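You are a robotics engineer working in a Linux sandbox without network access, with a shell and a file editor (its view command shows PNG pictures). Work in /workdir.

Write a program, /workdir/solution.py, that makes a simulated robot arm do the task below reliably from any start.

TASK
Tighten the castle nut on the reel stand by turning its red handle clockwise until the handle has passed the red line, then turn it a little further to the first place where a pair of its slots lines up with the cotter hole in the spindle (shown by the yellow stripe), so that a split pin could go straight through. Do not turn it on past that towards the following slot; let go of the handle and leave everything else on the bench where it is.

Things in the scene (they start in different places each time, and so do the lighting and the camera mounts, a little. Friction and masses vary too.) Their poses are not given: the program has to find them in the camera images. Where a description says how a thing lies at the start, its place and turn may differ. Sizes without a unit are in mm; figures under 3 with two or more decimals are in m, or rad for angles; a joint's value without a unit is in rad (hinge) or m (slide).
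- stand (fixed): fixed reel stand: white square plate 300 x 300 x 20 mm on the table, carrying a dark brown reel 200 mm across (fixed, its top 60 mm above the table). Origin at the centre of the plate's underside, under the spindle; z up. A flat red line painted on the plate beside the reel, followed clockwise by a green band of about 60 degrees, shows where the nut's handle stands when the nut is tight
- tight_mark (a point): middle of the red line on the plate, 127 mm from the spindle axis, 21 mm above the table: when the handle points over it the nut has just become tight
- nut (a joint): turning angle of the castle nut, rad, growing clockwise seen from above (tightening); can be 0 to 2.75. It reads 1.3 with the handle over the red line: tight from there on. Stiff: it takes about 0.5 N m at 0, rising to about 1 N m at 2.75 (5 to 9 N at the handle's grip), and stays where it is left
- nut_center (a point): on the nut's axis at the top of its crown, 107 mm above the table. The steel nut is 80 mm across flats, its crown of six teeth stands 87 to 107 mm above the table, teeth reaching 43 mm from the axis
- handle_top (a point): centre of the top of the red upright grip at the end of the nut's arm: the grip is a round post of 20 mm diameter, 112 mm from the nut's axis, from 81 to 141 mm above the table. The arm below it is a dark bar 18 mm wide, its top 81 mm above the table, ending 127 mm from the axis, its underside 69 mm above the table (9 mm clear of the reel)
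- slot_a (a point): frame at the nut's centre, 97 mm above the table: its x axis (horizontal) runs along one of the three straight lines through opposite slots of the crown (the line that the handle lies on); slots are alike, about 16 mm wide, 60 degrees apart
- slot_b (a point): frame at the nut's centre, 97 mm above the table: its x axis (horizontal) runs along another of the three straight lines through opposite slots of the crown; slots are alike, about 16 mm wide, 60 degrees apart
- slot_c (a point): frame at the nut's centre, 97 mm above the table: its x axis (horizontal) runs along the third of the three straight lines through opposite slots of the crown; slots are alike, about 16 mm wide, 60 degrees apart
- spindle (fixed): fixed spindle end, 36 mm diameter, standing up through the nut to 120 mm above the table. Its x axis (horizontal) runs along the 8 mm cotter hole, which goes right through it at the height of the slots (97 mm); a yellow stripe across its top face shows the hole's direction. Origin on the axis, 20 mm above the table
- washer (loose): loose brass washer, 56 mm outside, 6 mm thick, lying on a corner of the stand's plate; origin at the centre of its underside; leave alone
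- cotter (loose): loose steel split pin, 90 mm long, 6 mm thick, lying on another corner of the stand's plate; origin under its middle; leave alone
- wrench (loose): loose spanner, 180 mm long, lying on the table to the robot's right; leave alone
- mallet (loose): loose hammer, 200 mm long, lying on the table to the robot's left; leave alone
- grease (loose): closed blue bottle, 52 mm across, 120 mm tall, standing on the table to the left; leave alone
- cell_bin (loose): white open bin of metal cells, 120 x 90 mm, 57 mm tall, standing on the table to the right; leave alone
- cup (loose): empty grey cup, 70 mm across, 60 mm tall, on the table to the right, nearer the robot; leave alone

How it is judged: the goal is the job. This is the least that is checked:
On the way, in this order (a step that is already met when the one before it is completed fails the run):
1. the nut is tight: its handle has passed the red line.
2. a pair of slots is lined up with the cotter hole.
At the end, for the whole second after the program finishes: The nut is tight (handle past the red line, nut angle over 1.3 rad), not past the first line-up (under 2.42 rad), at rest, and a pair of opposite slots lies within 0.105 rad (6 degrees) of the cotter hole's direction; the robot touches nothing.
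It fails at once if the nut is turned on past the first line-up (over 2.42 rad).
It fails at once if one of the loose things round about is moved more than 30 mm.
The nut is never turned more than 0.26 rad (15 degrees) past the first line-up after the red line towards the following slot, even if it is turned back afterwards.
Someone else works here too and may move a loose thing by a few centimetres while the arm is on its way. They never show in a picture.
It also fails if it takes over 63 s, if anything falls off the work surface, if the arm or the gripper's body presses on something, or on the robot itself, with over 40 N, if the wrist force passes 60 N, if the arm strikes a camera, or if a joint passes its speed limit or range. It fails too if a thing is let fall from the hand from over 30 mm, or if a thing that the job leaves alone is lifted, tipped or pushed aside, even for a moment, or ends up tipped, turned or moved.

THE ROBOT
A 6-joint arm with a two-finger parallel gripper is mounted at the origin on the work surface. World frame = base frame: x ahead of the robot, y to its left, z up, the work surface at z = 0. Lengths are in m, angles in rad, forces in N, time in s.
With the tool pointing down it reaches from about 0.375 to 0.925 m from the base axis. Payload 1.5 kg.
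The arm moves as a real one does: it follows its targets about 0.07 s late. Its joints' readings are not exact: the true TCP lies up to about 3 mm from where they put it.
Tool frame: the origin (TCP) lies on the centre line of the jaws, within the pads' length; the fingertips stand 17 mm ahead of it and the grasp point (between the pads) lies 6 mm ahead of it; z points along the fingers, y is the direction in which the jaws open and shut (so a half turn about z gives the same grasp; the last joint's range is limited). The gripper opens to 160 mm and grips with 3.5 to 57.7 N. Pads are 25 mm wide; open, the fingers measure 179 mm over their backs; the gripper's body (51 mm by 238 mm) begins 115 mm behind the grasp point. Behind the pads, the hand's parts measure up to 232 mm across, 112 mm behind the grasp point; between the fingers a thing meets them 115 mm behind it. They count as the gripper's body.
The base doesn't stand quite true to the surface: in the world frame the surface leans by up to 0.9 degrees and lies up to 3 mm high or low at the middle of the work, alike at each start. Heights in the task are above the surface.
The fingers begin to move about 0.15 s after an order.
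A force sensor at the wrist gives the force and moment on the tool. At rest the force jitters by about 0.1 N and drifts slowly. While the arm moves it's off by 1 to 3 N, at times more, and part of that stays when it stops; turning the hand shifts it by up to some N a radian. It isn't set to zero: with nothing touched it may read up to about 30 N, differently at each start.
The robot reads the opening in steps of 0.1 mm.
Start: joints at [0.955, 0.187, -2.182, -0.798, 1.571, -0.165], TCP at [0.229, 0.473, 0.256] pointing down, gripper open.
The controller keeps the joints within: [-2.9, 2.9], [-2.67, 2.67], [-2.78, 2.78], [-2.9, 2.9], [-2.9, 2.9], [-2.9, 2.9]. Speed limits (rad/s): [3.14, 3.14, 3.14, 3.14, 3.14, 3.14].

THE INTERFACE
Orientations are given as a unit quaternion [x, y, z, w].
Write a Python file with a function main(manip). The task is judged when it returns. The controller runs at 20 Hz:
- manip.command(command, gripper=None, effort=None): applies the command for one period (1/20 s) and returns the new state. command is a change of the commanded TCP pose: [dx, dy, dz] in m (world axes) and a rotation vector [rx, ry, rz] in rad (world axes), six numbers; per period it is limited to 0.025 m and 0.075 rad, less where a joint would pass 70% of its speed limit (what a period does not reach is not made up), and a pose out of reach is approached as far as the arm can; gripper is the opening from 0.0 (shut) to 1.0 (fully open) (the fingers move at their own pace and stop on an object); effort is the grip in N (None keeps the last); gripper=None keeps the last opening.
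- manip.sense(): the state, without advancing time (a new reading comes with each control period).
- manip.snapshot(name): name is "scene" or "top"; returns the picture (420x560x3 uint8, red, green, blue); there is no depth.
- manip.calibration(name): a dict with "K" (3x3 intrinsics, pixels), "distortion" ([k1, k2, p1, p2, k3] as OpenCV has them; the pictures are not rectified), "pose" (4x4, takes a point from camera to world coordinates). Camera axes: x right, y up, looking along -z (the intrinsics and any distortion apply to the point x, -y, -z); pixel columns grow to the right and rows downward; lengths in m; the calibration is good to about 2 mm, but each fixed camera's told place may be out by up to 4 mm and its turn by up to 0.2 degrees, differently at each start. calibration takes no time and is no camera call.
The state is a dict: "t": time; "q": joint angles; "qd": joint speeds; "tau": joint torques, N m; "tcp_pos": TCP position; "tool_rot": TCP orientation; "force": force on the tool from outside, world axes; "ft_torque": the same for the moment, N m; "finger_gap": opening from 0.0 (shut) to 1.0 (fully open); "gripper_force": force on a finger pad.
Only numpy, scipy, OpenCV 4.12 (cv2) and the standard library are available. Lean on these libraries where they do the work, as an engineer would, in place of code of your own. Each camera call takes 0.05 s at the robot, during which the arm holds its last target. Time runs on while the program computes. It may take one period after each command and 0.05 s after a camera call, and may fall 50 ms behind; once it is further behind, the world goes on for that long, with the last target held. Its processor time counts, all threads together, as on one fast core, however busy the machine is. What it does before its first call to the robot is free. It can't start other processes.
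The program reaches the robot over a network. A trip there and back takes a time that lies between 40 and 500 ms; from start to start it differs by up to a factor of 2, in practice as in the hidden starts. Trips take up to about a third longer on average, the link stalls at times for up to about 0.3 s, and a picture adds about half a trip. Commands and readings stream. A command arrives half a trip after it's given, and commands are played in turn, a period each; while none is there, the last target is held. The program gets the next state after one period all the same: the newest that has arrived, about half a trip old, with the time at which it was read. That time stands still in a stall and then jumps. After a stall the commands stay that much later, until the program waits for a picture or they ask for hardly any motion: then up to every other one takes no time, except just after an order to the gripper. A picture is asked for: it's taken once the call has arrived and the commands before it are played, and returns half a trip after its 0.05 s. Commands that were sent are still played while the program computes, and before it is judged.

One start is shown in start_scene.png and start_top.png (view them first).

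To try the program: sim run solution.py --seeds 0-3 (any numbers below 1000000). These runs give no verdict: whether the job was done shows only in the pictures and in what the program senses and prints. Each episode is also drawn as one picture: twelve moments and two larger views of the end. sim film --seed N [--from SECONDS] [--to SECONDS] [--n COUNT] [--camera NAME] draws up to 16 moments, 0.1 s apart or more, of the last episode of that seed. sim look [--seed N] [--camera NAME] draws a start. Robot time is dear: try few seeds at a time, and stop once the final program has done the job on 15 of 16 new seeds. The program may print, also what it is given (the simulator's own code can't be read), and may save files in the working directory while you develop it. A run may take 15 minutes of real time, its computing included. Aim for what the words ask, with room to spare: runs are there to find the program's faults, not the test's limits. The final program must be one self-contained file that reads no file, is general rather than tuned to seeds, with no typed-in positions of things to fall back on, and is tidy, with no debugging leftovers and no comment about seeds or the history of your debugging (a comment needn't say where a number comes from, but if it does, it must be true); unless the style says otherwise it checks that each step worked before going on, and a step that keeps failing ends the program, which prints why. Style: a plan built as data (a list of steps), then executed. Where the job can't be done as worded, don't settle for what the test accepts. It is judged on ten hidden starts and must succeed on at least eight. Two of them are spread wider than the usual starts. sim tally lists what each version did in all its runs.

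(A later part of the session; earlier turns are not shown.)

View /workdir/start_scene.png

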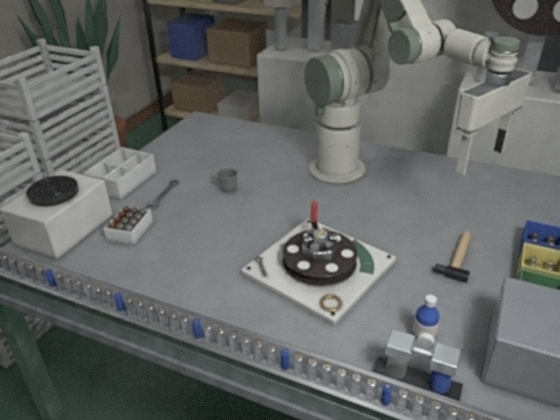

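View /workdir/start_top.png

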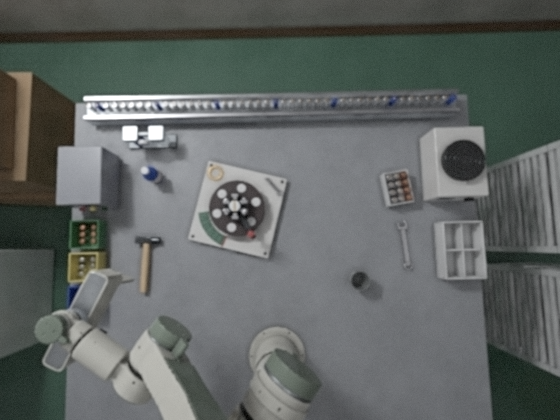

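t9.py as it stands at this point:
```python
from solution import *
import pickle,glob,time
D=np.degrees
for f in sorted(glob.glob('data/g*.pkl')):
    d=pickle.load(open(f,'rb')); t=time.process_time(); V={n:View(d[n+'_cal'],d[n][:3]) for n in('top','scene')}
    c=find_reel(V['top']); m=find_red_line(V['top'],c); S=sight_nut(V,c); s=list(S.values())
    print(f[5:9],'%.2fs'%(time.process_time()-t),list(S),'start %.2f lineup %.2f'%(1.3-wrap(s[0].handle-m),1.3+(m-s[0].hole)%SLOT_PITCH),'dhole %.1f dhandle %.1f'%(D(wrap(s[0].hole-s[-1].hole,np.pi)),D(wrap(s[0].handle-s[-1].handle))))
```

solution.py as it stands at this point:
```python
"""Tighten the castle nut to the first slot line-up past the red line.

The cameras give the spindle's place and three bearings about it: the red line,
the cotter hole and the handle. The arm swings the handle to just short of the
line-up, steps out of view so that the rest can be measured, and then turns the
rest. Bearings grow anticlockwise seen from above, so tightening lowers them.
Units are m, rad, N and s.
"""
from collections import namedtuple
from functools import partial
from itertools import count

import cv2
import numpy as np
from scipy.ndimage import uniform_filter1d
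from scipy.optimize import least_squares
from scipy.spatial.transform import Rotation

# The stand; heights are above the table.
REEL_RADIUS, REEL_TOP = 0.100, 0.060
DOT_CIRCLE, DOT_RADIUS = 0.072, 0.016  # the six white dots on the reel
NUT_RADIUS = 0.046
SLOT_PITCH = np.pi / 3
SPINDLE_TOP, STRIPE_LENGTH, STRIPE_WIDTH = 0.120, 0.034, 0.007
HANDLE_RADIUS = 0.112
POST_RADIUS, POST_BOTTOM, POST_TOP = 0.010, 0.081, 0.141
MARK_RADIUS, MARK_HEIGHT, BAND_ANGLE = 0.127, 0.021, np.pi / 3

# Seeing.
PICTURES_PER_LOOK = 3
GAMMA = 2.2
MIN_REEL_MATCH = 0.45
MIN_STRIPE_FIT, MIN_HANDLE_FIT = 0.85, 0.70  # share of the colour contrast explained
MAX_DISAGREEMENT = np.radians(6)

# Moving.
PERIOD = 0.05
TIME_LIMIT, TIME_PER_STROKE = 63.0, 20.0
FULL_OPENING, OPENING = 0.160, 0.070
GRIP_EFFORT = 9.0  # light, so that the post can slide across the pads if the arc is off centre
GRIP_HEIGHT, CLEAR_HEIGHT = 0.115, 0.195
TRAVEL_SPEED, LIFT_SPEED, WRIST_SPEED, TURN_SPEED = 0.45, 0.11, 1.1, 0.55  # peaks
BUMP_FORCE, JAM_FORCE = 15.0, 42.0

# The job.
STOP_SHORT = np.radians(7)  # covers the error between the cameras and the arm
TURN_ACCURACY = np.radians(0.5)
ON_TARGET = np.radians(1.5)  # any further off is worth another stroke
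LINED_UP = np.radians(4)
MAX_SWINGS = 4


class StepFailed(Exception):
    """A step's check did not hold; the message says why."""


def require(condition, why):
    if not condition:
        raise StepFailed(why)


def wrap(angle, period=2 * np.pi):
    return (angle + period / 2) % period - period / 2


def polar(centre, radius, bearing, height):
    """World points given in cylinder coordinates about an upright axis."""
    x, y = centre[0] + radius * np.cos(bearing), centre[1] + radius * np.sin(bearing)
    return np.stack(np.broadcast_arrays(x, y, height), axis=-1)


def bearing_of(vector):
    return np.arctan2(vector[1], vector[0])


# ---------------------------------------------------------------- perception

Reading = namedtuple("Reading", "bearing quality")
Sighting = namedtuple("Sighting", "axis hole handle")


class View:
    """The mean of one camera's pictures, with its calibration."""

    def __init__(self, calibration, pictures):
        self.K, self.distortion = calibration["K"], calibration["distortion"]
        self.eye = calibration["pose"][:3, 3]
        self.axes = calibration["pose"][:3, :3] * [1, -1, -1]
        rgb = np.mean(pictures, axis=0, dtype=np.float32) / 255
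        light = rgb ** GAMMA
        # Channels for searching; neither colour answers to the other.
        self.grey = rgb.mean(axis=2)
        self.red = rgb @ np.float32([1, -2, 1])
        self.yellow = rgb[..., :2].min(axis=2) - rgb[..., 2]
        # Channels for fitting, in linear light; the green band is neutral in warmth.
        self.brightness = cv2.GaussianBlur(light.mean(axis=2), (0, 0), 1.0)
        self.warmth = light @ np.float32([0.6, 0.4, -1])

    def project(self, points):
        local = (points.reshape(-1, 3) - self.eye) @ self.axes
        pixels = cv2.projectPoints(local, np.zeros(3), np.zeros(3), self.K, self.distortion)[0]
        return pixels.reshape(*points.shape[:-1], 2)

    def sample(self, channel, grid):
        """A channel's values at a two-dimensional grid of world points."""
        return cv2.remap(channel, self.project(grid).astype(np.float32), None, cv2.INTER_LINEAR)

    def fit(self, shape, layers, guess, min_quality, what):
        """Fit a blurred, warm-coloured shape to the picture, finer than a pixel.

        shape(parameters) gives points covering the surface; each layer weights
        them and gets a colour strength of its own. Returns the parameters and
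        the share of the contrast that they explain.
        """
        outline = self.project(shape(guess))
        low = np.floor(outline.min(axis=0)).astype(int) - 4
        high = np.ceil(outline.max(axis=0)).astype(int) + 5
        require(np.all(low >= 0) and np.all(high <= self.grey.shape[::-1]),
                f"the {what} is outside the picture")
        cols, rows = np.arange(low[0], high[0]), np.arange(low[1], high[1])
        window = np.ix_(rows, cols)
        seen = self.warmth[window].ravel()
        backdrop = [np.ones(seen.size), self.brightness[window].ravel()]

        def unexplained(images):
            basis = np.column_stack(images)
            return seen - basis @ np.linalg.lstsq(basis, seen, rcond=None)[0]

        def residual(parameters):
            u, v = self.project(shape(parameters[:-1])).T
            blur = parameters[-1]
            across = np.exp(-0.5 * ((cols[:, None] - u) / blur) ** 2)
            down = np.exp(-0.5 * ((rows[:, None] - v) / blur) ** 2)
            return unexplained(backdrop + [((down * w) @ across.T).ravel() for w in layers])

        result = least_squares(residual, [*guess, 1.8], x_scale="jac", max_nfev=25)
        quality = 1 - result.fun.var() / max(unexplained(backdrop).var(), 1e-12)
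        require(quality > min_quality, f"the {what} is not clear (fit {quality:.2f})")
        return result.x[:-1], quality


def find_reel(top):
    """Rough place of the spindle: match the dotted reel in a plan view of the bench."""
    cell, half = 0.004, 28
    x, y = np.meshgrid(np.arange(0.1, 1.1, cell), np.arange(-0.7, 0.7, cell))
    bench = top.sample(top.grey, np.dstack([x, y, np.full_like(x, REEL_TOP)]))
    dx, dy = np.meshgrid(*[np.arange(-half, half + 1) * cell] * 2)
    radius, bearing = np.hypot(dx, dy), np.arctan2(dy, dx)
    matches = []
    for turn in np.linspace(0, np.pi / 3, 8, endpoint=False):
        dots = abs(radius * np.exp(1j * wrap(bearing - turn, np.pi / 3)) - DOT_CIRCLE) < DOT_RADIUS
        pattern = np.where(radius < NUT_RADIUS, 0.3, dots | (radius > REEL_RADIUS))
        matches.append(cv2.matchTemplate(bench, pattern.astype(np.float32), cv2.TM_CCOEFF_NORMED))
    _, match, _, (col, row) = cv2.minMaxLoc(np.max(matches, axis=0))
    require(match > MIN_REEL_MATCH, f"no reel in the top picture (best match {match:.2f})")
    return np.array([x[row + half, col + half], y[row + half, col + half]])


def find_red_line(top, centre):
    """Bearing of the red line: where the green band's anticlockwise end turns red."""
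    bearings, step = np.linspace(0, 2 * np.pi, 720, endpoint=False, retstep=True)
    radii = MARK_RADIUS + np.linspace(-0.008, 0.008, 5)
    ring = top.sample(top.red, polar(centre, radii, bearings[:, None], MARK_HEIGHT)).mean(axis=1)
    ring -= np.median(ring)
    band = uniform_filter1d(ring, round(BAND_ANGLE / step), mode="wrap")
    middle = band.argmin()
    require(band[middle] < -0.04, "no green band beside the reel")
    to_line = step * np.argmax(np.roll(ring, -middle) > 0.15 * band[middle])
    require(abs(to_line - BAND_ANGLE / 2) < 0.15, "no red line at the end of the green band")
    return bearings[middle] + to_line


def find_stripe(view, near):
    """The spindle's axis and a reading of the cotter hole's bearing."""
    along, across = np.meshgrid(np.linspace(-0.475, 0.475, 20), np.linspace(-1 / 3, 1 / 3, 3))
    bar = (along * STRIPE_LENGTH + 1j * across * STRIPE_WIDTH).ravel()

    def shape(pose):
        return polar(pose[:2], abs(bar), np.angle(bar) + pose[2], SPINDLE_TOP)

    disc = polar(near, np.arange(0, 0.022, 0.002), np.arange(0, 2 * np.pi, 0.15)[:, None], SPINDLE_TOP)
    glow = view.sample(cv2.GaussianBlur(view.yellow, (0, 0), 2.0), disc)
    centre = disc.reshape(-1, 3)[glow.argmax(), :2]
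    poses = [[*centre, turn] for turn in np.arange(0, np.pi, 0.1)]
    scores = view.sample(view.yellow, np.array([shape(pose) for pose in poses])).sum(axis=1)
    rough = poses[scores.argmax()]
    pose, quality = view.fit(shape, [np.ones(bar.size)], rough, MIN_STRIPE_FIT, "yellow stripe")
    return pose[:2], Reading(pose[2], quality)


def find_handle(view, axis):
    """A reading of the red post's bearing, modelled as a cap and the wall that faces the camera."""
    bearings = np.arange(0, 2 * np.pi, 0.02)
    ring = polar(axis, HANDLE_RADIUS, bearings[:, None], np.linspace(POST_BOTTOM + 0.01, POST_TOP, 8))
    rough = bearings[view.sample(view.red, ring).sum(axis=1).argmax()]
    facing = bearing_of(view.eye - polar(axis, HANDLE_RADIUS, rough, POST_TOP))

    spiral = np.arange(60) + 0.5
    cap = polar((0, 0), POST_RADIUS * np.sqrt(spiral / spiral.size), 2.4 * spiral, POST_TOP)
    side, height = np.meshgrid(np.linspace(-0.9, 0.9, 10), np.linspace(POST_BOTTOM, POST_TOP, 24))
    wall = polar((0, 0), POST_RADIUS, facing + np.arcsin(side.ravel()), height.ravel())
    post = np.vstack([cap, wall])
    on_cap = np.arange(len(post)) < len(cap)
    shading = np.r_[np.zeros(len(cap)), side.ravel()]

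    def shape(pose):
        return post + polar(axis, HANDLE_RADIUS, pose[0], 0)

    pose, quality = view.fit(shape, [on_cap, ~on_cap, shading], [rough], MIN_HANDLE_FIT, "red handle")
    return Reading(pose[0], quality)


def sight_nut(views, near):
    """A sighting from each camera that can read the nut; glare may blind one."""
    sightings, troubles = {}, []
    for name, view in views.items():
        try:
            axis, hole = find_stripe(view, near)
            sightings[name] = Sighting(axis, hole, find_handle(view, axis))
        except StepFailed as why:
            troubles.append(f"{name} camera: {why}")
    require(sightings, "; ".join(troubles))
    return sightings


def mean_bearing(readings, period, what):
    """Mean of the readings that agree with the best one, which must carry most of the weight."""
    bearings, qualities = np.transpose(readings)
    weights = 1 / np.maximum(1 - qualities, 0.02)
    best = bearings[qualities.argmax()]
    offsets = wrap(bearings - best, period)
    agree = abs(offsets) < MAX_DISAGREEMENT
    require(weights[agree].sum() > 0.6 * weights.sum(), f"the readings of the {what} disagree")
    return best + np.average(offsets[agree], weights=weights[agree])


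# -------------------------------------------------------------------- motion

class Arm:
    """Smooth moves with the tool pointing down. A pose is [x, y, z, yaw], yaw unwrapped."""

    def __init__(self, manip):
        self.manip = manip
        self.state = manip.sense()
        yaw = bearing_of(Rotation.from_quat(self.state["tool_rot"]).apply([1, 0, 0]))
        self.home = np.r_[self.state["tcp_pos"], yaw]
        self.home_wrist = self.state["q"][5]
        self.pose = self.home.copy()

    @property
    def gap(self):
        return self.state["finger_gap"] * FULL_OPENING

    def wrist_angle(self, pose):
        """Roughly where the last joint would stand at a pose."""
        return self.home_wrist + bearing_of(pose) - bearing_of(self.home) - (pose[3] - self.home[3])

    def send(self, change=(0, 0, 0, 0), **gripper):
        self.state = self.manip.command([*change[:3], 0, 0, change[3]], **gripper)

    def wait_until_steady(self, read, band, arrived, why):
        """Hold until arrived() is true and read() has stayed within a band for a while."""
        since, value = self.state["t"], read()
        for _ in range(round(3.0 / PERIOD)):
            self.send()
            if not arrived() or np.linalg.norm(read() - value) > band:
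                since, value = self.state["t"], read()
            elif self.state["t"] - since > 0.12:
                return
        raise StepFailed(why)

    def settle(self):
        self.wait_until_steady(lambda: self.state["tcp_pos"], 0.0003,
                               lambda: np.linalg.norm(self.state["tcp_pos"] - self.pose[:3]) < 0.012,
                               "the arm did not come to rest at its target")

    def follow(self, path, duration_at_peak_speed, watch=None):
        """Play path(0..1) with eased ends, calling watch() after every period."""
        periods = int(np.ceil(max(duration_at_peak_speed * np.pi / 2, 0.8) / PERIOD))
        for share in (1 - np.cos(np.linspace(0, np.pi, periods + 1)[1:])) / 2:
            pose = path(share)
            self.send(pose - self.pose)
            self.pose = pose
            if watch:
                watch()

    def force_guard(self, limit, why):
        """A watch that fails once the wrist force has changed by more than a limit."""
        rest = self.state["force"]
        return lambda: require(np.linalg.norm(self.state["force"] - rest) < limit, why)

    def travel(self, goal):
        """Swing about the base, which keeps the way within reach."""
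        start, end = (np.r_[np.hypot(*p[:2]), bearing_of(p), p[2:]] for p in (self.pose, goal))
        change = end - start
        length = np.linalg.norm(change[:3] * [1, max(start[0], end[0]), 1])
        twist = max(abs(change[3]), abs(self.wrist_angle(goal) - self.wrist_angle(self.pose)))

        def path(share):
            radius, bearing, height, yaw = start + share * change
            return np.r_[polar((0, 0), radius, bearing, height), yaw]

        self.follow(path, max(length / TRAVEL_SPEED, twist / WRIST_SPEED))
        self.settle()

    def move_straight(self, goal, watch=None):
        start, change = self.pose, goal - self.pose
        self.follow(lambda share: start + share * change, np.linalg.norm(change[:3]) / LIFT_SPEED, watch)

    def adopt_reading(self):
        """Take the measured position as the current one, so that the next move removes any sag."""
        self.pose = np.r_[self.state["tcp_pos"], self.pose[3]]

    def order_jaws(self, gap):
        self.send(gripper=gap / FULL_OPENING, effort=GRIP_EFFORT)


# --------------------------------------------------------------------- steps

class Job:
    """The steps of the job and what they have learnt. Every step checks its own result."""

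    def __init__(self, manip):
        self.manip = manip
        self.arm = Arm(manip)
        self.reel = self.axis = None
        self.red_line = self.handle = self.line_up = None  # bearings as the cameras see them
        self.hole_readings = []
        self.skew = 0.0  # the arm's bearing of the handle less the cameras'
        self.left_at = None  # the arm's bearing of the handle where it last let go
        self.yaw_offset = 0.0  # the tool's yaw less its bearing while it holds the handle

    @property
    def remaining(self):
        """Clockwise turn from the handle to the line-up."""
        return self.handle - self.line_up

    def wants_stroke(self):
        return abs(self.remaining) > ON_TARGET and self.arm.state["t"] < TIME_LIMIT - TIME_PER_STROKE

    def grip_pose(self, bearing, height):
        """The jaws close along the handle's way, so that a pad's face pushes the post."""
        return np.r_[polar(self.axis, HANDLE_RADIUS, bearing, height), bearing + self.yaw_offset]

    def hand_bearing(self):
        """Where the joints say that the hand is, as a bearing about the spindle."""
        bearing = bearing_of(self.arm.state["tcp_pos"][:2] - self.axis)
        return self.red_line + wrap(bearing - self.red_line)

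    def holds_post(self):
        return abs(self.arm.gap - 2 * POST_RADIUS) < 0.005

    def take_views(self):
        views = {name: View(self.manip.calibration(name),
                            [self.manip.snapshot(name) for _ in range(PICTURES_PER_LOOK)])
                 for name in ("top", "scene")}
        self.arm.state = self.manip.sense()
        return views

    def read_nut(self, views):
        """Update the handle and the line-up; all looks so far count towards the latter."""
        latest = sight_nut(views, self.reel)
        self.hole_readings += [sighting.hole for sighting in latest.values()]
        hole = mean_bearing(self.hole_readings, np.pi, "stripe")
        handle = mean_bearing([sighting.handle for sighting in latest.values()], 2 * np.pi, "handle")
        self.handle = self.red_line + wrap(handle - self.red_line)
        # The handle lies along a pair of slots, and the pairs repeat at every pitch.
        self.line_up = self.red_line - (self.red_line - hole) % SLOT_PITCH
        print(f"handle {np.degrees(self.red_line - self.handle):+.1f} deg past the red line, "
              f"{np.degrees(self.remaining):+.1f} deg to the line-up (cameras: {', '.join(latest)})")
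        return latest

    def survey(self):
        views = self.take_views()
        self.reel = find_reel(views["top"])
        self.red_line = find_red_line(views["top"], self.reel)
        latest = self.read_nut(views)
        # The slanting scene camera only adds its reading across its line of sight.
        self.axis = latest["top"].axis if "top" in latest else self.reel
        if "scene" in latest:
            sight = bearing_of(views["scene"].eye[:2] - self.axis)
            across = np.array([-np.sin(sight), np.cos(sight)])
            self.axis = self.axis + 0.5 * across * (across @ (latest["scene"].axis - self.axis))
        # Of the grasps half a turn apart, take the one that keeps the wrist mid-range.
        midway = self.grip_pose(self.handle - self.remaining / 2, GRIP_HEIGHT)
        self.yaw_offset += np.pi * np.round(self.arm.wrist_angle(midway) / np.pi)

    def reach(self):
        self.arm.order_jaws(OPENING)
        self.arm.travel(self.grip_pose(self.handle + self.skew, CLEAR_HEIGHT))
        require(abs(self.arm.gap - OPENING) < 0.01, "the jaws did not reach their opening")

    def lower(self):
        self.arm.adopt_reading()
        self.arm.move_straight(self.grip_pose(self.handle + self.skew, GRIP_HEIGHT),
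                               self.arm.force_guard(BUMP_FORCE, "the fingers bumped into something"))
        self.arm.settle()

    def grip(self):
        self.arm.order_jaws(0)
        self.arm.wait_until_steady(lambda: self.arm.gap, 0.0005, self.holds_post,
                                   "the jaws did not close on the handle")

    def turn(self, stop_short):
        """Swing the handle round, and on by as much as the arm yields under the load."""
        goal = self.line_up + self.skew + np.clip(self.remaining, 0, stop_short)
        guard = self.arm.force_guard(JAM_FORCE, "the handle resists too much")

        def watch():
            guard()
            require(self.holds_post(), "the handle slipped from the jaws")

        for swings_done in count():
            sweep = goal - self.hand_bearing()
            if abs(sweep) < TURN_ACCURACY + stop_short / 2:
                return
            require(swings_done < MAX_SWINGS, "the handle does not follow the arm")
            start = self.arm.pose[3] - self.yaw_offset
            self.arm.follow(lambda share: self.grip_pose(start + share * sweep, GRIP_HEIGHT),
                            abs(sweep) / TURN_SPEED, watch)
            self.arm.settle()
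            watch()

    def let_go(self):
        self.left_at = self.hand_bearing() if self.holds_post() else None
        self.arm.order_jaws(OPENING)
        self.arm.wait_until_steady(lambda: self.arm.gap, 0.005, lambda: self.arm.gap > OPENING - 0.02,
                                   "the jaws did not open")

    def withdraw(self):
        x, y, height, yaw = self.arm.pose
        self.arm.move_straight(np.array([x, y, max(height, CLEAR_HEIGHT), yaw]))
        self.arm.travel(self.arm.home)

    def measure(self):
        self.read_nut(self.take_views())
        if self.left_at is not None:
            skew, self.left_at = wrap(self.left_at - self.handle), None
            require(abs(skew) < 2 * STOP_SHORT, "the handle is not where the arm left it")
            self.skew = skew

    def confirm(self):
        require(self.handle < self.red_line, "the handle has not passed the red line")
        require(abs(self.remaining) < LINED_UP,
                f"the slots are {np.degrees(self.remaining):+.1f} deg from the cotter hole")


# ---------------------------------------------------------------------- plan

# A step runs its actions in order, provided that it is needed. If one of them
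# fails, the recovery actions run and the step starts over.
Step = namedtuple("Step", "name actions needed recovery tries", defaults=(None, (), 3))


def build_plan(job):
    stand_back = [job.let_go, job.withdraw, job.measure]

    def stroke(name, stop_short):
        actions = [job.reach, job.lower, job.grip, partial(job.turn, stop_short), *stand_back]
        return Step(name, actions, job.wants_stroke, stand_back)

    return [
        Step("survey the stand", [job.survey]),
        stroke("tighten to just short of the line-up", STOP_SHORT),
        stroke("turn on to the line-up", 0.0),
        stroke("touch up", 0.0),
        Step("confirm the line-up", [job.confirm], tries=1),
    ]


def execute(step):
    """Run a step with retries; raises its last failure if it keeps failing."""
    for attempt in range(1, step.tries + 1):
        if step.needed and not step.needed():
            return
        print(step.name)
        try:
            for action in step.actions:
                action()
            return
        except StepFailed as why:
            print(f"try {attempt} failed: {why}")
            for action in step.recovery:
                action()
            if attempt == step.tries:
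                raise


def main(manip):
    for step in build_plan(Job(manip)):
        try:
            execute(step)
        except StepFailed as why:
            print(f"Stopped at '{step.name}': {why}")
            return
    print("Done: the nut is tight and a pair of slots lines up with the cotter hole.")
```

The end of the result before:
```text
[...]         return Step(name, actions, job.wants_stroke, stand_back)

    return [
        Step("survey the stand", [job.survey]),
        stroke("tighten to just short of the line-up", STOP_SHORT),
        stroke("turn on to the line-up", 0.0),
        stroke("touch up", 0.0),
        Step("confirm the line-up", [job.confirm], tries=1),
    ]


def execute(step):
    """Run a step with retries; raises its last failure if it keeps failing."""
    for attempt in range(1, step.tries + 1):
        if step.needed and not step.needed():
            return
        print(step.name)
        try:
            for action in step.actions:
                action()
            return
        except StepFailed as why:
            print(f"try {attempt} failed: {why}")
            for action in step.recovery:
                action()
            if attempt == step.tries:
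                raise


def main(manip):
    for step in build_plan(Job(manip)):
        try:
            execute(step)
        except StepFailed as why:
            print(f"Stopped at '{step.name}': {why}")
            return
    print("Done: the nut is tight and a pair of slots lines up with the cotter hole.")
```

```bash
cd /workdir; python3 - <<'E'
s=open('solution.py').read()
def rep(a,b):
    global s
    assert s.count(a)==1,a
    s=s.replace(a,b)
rep("MIN_REEL_MATCH = 0.45\n","MIN_REEL_MATCH, MIN_BAND_CONTRAST = 0.40, 0.04\n")
rep("band[middle] < -0.04","-band[middle] > MIN_BAND_CONTRAST")
rep("# Channels for searching; neither colour answers to the other.","# Channels for searching; red ignores yellow things, and yellow ignores red ones.")
rep("the green band is neutral in warmth","the green band has next to no warmth")
rep("The steps of the job and what they have learnt. Every step checks its own result.","The actions that make up the steps, and what they have learnt. Each checks its own result.")
rep("# --------------------------------------------------------------------- steps","# ------------------------------------------------------------------- actions")
open('solution.py','w').write(s)
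E
cat > t11.py <<'E'
import solution as S
from solution import *
import pickle,glob
B=[];T=[]
def req(c,why):
    import sys
    l=sys._getframe(1).f_locals
    if 'to_line' in l: B.append(-l['band'][l['middle']]); T.append(np.degrees(l['to_line']))
    assert c,why
S.require=req
for f in sorted(glob.glob('data/g*.pkl')):
    d=pickle.load(open(f,'rb')); v=View(d['top_cal'],d['top'][:3]); find_red_line(v,find_reel(v))
print(np.round(sorted(B),2),np.round(sorted(T),1))
E
python3 t11.py; sim run solution.py --seeds 1000-1007 | grep -v -e '^    survey' -e '^    tighten' -e '^    turn on' -e '^    confirm' -e printed:
```

```text
[0.06 0.08 0.08 0.08 0.09 0.09 0.09 0.1  0.1  0.1  0.1  0.1  0.11 0.11
 0.11 0.11 0.12 0.12 0.12 0.12 0.12 0.12 0.12 0.13] [30.5 31.  31.  31.  31.  31.  31.  31.  31.  31.  31.  31.  31.5 31.5
 31.5 31.5 31.5 32.  32.  32.  32.  32.  32.  32. ]
seed 1000: ran (35.13 s, 0.07 s of it while the program computed)
  peaks (forces smoothed over 0.04 s; joint_speed as a share of its limit): {'wrist_N': 13.14, 'joint_speed': 0.27}
    handle -55.7 deg past the red line, +75.4 deg to the line-up (cameras: top, scene)
    handle +10.6 deg past the red line, +8.7 deg to the line-up (cameras: top, scene)
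    handle +20.8 deg past the red line, -1.5 deg to the line-up (cameras: top, scene)
    Done: the nut is tight and a pair of slots lines up with the cotter hole.
seed 1001: ran (36.48 s, 0.09 s of it while the program computed)
  peaks (forces smoothed over 0.04 s; joint_speed as a share of its limit): {'wrist_N': 11.81, 'joint_speed': 0.29}
    handle -69.4 deg past the red line, +114.2 deg to the line-up (cameras: top, scene)
    handle +34.3 deg past the red line, +11.0 deg to the line-up (cameras: top, scene)
    handle +44.9 deg past the red line, +0.3 deg to the line-up (cameras: top, scene)
    Done: the nut is tight and a pair of slots lines up with the cotter hole.
seed 1002: ran (35.79 s, 0.09 s of it while the program computed)
  peaks (forces smoothed over 0.04 s; joint_speed as a share of its limit): {'wrist_N': 13.19, 'joint_speed': 0.27}
    handle -48.8 deg past the red line, +91.7 deg to the line-up (cameras: top, scene)
    handle +34.2 deg past the red line, +9.2 deg to the line-up (cameras: top, scene)
    handle +43.8 deg past the red line, -0.1 deg to the line-up (cameras: top, scene)
    Done: the nut is tight and a pair of slots lines up with the cotter hole.
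seed 1003: ran (31.72 s, 0.09 s of it while the program computed)
  peaks (forces smoothed over 0.04 s; joint_speed as a share of its limit): {'wrist_N': 18.31, 'joint_speed': 0.27}
    handle -42.1 deg past the red line, +68.3 deg to the line-up (cameras: top, scene)
    handle +18.8 deg past the red line, +7.6 deg to the line-up (cameras: top, scene)
    handle +26.3 deg past the red line, +0.2 deg to the line-up (cameras: top, scene)
    Done: the nut is tight and a pair of slots lines up with the cotter hole.
seed 1004: ran (36.38 s, 0.08 s of it while the program computed)
  peaks (forces smoothed over 0.04 s; joint_speed as a share of its limit): {'wrist_N': 21.89, 'joint_speed': 0.27}
    handle -64.3 deg past the red line, +91.9 deg to the line-up (cameras: top, scene)
    handle +15.2 deg past the red line, +12.6 deg to the line-up (cameras: top, scene)
    handle +27.8 deg past the red line, +0.2 deg to the line-up (cameras: top, scene)
    Done: the nut is tight and a pair of slots lines up with the cotter hole.
seed 1005: ran (30.42 s, 0.11 s of it while the program computed)
  peaks (forces smoothed over 0.04 s; joint_speed as a share of its limit): {'wrist_N': 20.29, 'joint_speed': 0.27}
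    handle -52.2 deg past the red line, +80.2 deg to the line-up (cameras: top, scene)
    handle +15.6 deg past the red line, +12.3 deg to the line-up (cameras: top, scene)
    handle +27.7 deg past the red line, +0.3 deg to the line-up (cameras: top, scene)
    Done: the nut is tight and a pair of slots lines up with the cotter hole.
seed 1006: ran (37.33 s, 0.1 s of it while the program computed)
  peaks (forces smoothed over 0.04 s; joint_speed as a share of its limit): {'wrist_N': 14.71, 'joint_speed': 0.26}
    handle -52.8 deg past the red line, +88.0 deg to the line-up (cameras: top, scene)
    handle +26.3 deg past the red line, +8.8 deg to the line-up (cameras: top, scene)
    handle +34.8 deg past the red line, +0.2 deg to the line-up (cameras: top, scene)
    Done: the nut is tight and a pair of slots lines up with the cotter hole.
seed 1007: ran (34.77 s, 0.07 s of it while the program computed)
  peaks (forces smoothed over 0.04 s; joint_speed as a share of its limit): {'wrist_N': 17.47, 'joint_speed': 0.27}
    handle -62.6 deg past the red line, +104.1 deg to the line-up (cameras: top, scene)
    handle +30.6 deg past the red line, +11.6 deg to the line-up (cameras: top, scene)
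    handle +42.5 deg past the red line, +0.1 deg to the line-up (cameras: top, scene)
    Done: the nut is tight and a pair of slots lines up with the cotter hole.
seed 1000 drawn, picture: /workdir/pics/film_40_1000.png
seed 1001 drawn, picture: /workdir/pics/film_40_1001.png
seed 1002 drawn, picture: /workdir/pics/film_40_1002.png
seed 1003 drawn, picture: /workdir/pics/film_40_1003.png
seed 1004 drawn, picture: /workdir/pics/film_40_1004.png
seed 1005 drawn, picture: /workdir/pics/film_40_1005.png
seed 1006 drawn, picture: /workdir/pics/film_40_1006.png
seed 1007 drawn, picture: /workdir/pics/film_40_1007.png
8 run
```

```bash
cd /workdir; sim run solution.py --seeds 1008-1015 | grep -v -e '^    survey' -e '^    tighten' -e '^    turn on' -e '^    confirm' -e printed: -e drawn; sim tally
python3 - <<'E'
import cv2,glob,numpy as np
F=sorted(glob.glob('pics/film_*_10??.png'),key=lambda f:f[-8:]);T=[]
for f in F:
    im=cv2.imread(f)[675:,:600].astype('f4'); g=im.mean(2)
    yy,xx=np.mgrid[-36:37,-36:37]; r=np.hypot(xx,yy); t=((r>30)|((r>17)&(r<26))*0.5).astype('f4') if 0 else np.where(r>30,1,np.where((r>17)&(r<26),.4,0)).astype('f4')
    s=cv2.matchTemplate(g[130:320,170:430],t,cv2.TM_CCOEFF_NORMED); v,u=np.unravel_index(s.argmax(),s.shape); v+=166;u+=206
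    c=cv2.resize(im[v-55:v+55,u-55:u+55],(400,400),interpolation=cv2.INTER_CUBIC); cv2.putText(c,f[-8:-4],(5,20),0,.6,(0,255,255),1);T.append(c)
cv2.imwrite('v0.png',np.vstack([np.hstack(T[i:i+4]) for i in range(0,16,4)]).clip(0,255).astype('u1'))
E
```

View /workdir/v0.png

```text
seed 1008: ran (31.87 s, 0.1 s of it while the program computed)
  peaks (forces smoothed over 0.04 s; joint_speed as a share of its limit): {'wrist_N': 16.63, 'joint_speed': 0.35}
    handle -64.5 deg past the red line, +115.2 deg to the line-up (cameras: top, scene)
    handle +42.8 deg past the red line, +7.9 deg to the line-up (cameras: top, scene)
    handle +51.4 deg past the red line, -0.8 deg to the line-up (cameras: top, scene)
    Done: the nut is tight and a pair of slots lines up with the cotter hole.
seed 1009: ran (35.08 s, 0.11 s of it while the program computed)
  peaks (forces smoothed over 0.04 s; joint_speed as a share of its limit): {'wrist_N': 19.5, 'joint_speed': 0.25}
    handle -72.8 deg past the red line, +102.1 deg to the line-up (cameras: top, scene)
    handle +19.8 deg past the red line, +9.9 deg to the line-up (cameras: top, scene)
    handle +29.4 deg past the red line, +0.4 deg to the line-up (cameras: top, scene)
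    Done: the nut is tight and a pair of slots lines up with the cotter hole.
seed 1010: ran (33.89 s, 0.09 s of it while the program computed)
  peaks (forces smoothed over 0.04 s; joint_speed as a share of its limit): {'wrist_N': 17.21, 'joint_speed': 0.34}
    handle -72.1 deg past the red line, +97.9 deg to the line-up (cameras: top, scene)
    handle +16.9 deg past the red line, +9.2 deg to the line-up (cameras: top, scene)
    handle +25.7 deg past the red line, +0.4 deg to the line-up (cameras: top)
    Done: the nut is tight and a pair of slots lines up with the cotter hole.
seed 1011: ran (31.95 s, 0.1 s of it while the program computed)
  peaks (forces smoothed over 0.04 s; joint_speed as a share of its limit): {'wrist_N': 14.19, 'joint_speed': 0.27}
    handle -41.7 deg past the red line, +54.1 deg to the line-up (cameras: top, scene)
    handle +4.0 deg past the red line, +8.3 deg to the line-up (cameras: top, scene)
    handle +12.2 deg past the red line, +0.2 deg to the line-up (cameras: top, scene)
    Done: the nut is tight and a pair of slots lines up with the cotter hole.
seed 1012: ran (30.72 s, 0.06 s of it while the program computed)
  peaks (forces smoothed over 0.04 s; joint_speed as a share of its limit): {'wrist_N': 16.55, 'joint_speed': 0.27}
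    handle -42.5 deg past the red line, +87.1 deg to the line-up (cameras: top, scene)
    handle +36.1 deg past the red line, +8.6 deg to the line-up (cameras: top, scene)
    handle +44.7 deg past the red line, -0.0 deg to the line-up (cameras: top, scene)
    Done: the nut is tight and a pair of slots lines up with the cotter hole.
seed 1013: ran (32.7 s, 0.07 s of it while the program computed)
  peaks (forces smoothed over 0.04 s; joint_speed as a share of its limit): {'wrist_N': 19.24, 'joint_speed': 0.24}
    handle -48.4 deg past the red line, +76.5 deg to the line-up (cameras: top, scene)
    handle +18.1 deg past the red line, +9.8 deg to the line-up (cameras: top, scene)
    handle +27.7 deg past the red line, +0.2 deg to the line-up (cameras: top, scene)
    Done: the nut is tight and a pair of slots lines up with the cotter hole.
seed 1014: ran (31.3 s, 0.07 s of it while the program computed)
  peaks (forces smoothed over 0.04 s; joint_speed as a share of its limit): {'wrist_N': 12.95, 'joint_speed': 0.3}
    handle -55.8 deg past the red line, +78.3 deg to the line-up (cameras: top, scene)
    handle +14.5 deg past the red line, +7.8 deg to the line-up (cameras: top, scene)
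    handle +22.1 deg past the red line, -0.1 deg to the line-up (cameras: top, scene)
    Done: the nut is tight and a pair of slots lines up with the cotter hole.
seed 1015: ran (33.87 s, 0.1 s of it while the program computed)
  peaks (forces smoothed over 0.04 s; joint_speed as a share of its limit): {'wrist_N': 13.79, 'joint_speed': 0.27}
    handle -64.4 deg past the red line, +87.4 deg to the line-up (cameras: top, scene)
    handle +13.4 deg past the red line, +8.9 deg to the line-up (cameras: top, scene)
    handle +22.5 deg past the red line, -0.4 deg to the line-up (cameras: top, scene)
    Done: the nut is tight and a pair of slots lines up with the cotter hole.
8 run
version 1, grab.py: 4 runs, on seeds 0-3; peak wrist force 0 N, highest fall 0 mm, largest shift of a thing to be left alone 0 mm
version 2, grab.py: 20 runs, on seeds 4-23; peak wrist force 0 N, highest fall 0 mm, largest shift of a thing to be left alone 0 mm
version 3, dev.py: 2 runs, on seeds 0-1; peak wrist force 29 N, highest fall 0 mm, largest shift of a thing to be left alone 0 mm
version 4, dev.py: 4 runs, on seeds 6,9,13,20; peak wrist force 20 N, highest fall 0 mm, largest shift of a thing to be left alone 0 mm
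version 5, faultA.py: 1 runs, on seeds 30; peak wrist force 18 N, highest fall 0 mm, largest shift of a thing to be left alone 0 mm
version 6, faultB.py: 1 runs, on seeds 31; peak wrist force 19 N, highest fall 0 mm, largest shift of a thing to be left alone 0 mm
version 7, solution.py as it stands: 16 runs, on seeds 1000-1015; peak wrist force 22 N, highest fall 0 mm, largest shift of a thing to be left alone 0 mm
```

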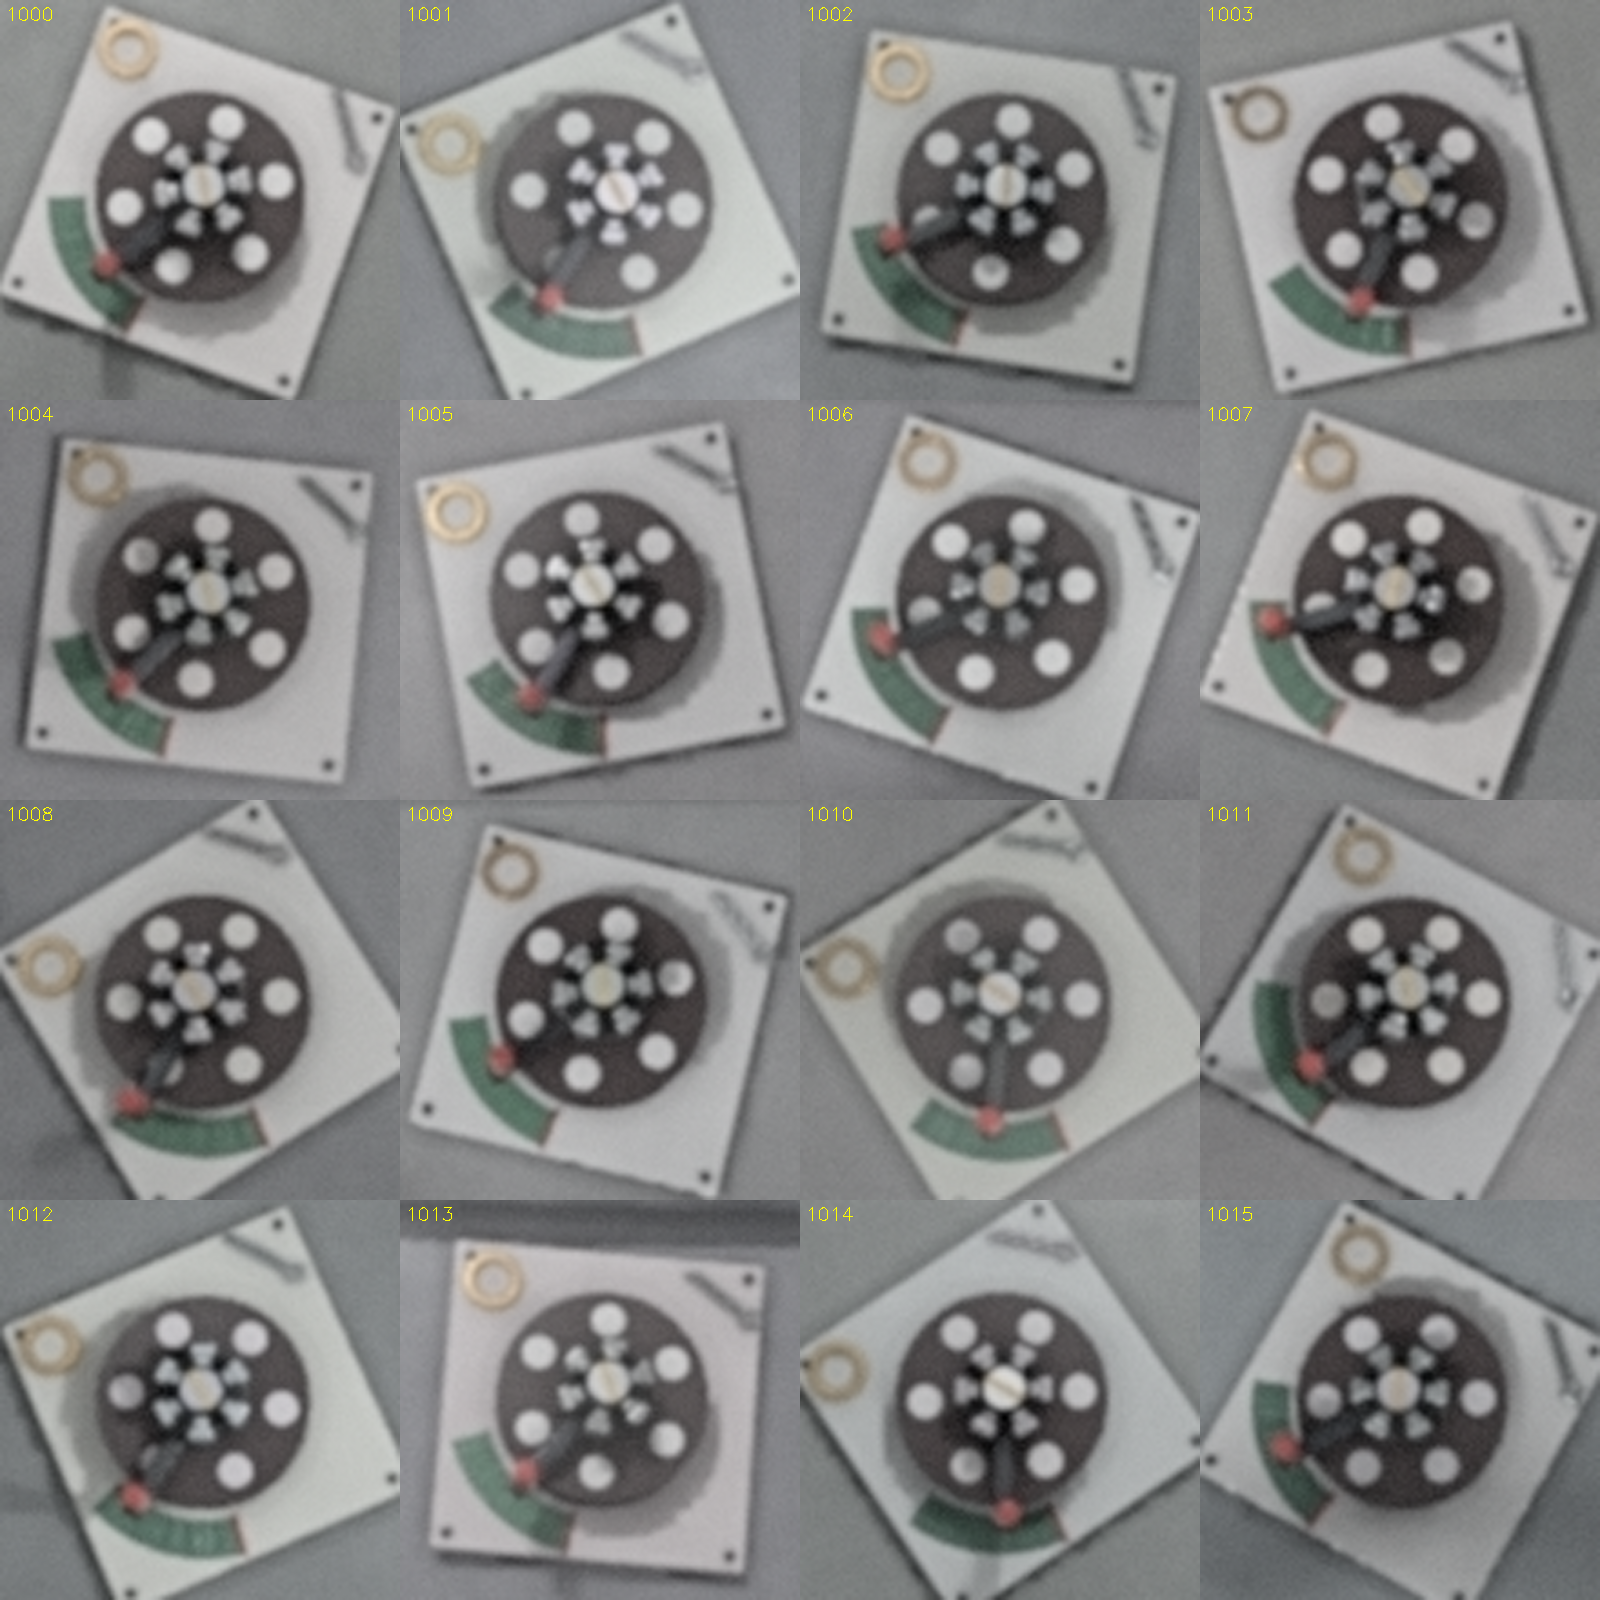

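```bash
cd /workdir; rm -rf t[0-9]*.py vis.py rect.py view.py chk.py plog.py grab.py dev.py faultA.py faultB.py wrap.txt v0.png v1.png data __pycache__; ls; sim tally | tail -1
```

```text
pics
solution.py
start_scene.png
start_top.png
version 7, solution.py as it stands: 16 runs, on seeds 1000-1015; peak wrist force 22 N, highest fall 0 mm, largest shift of a thing to be left alone 0 mm
```

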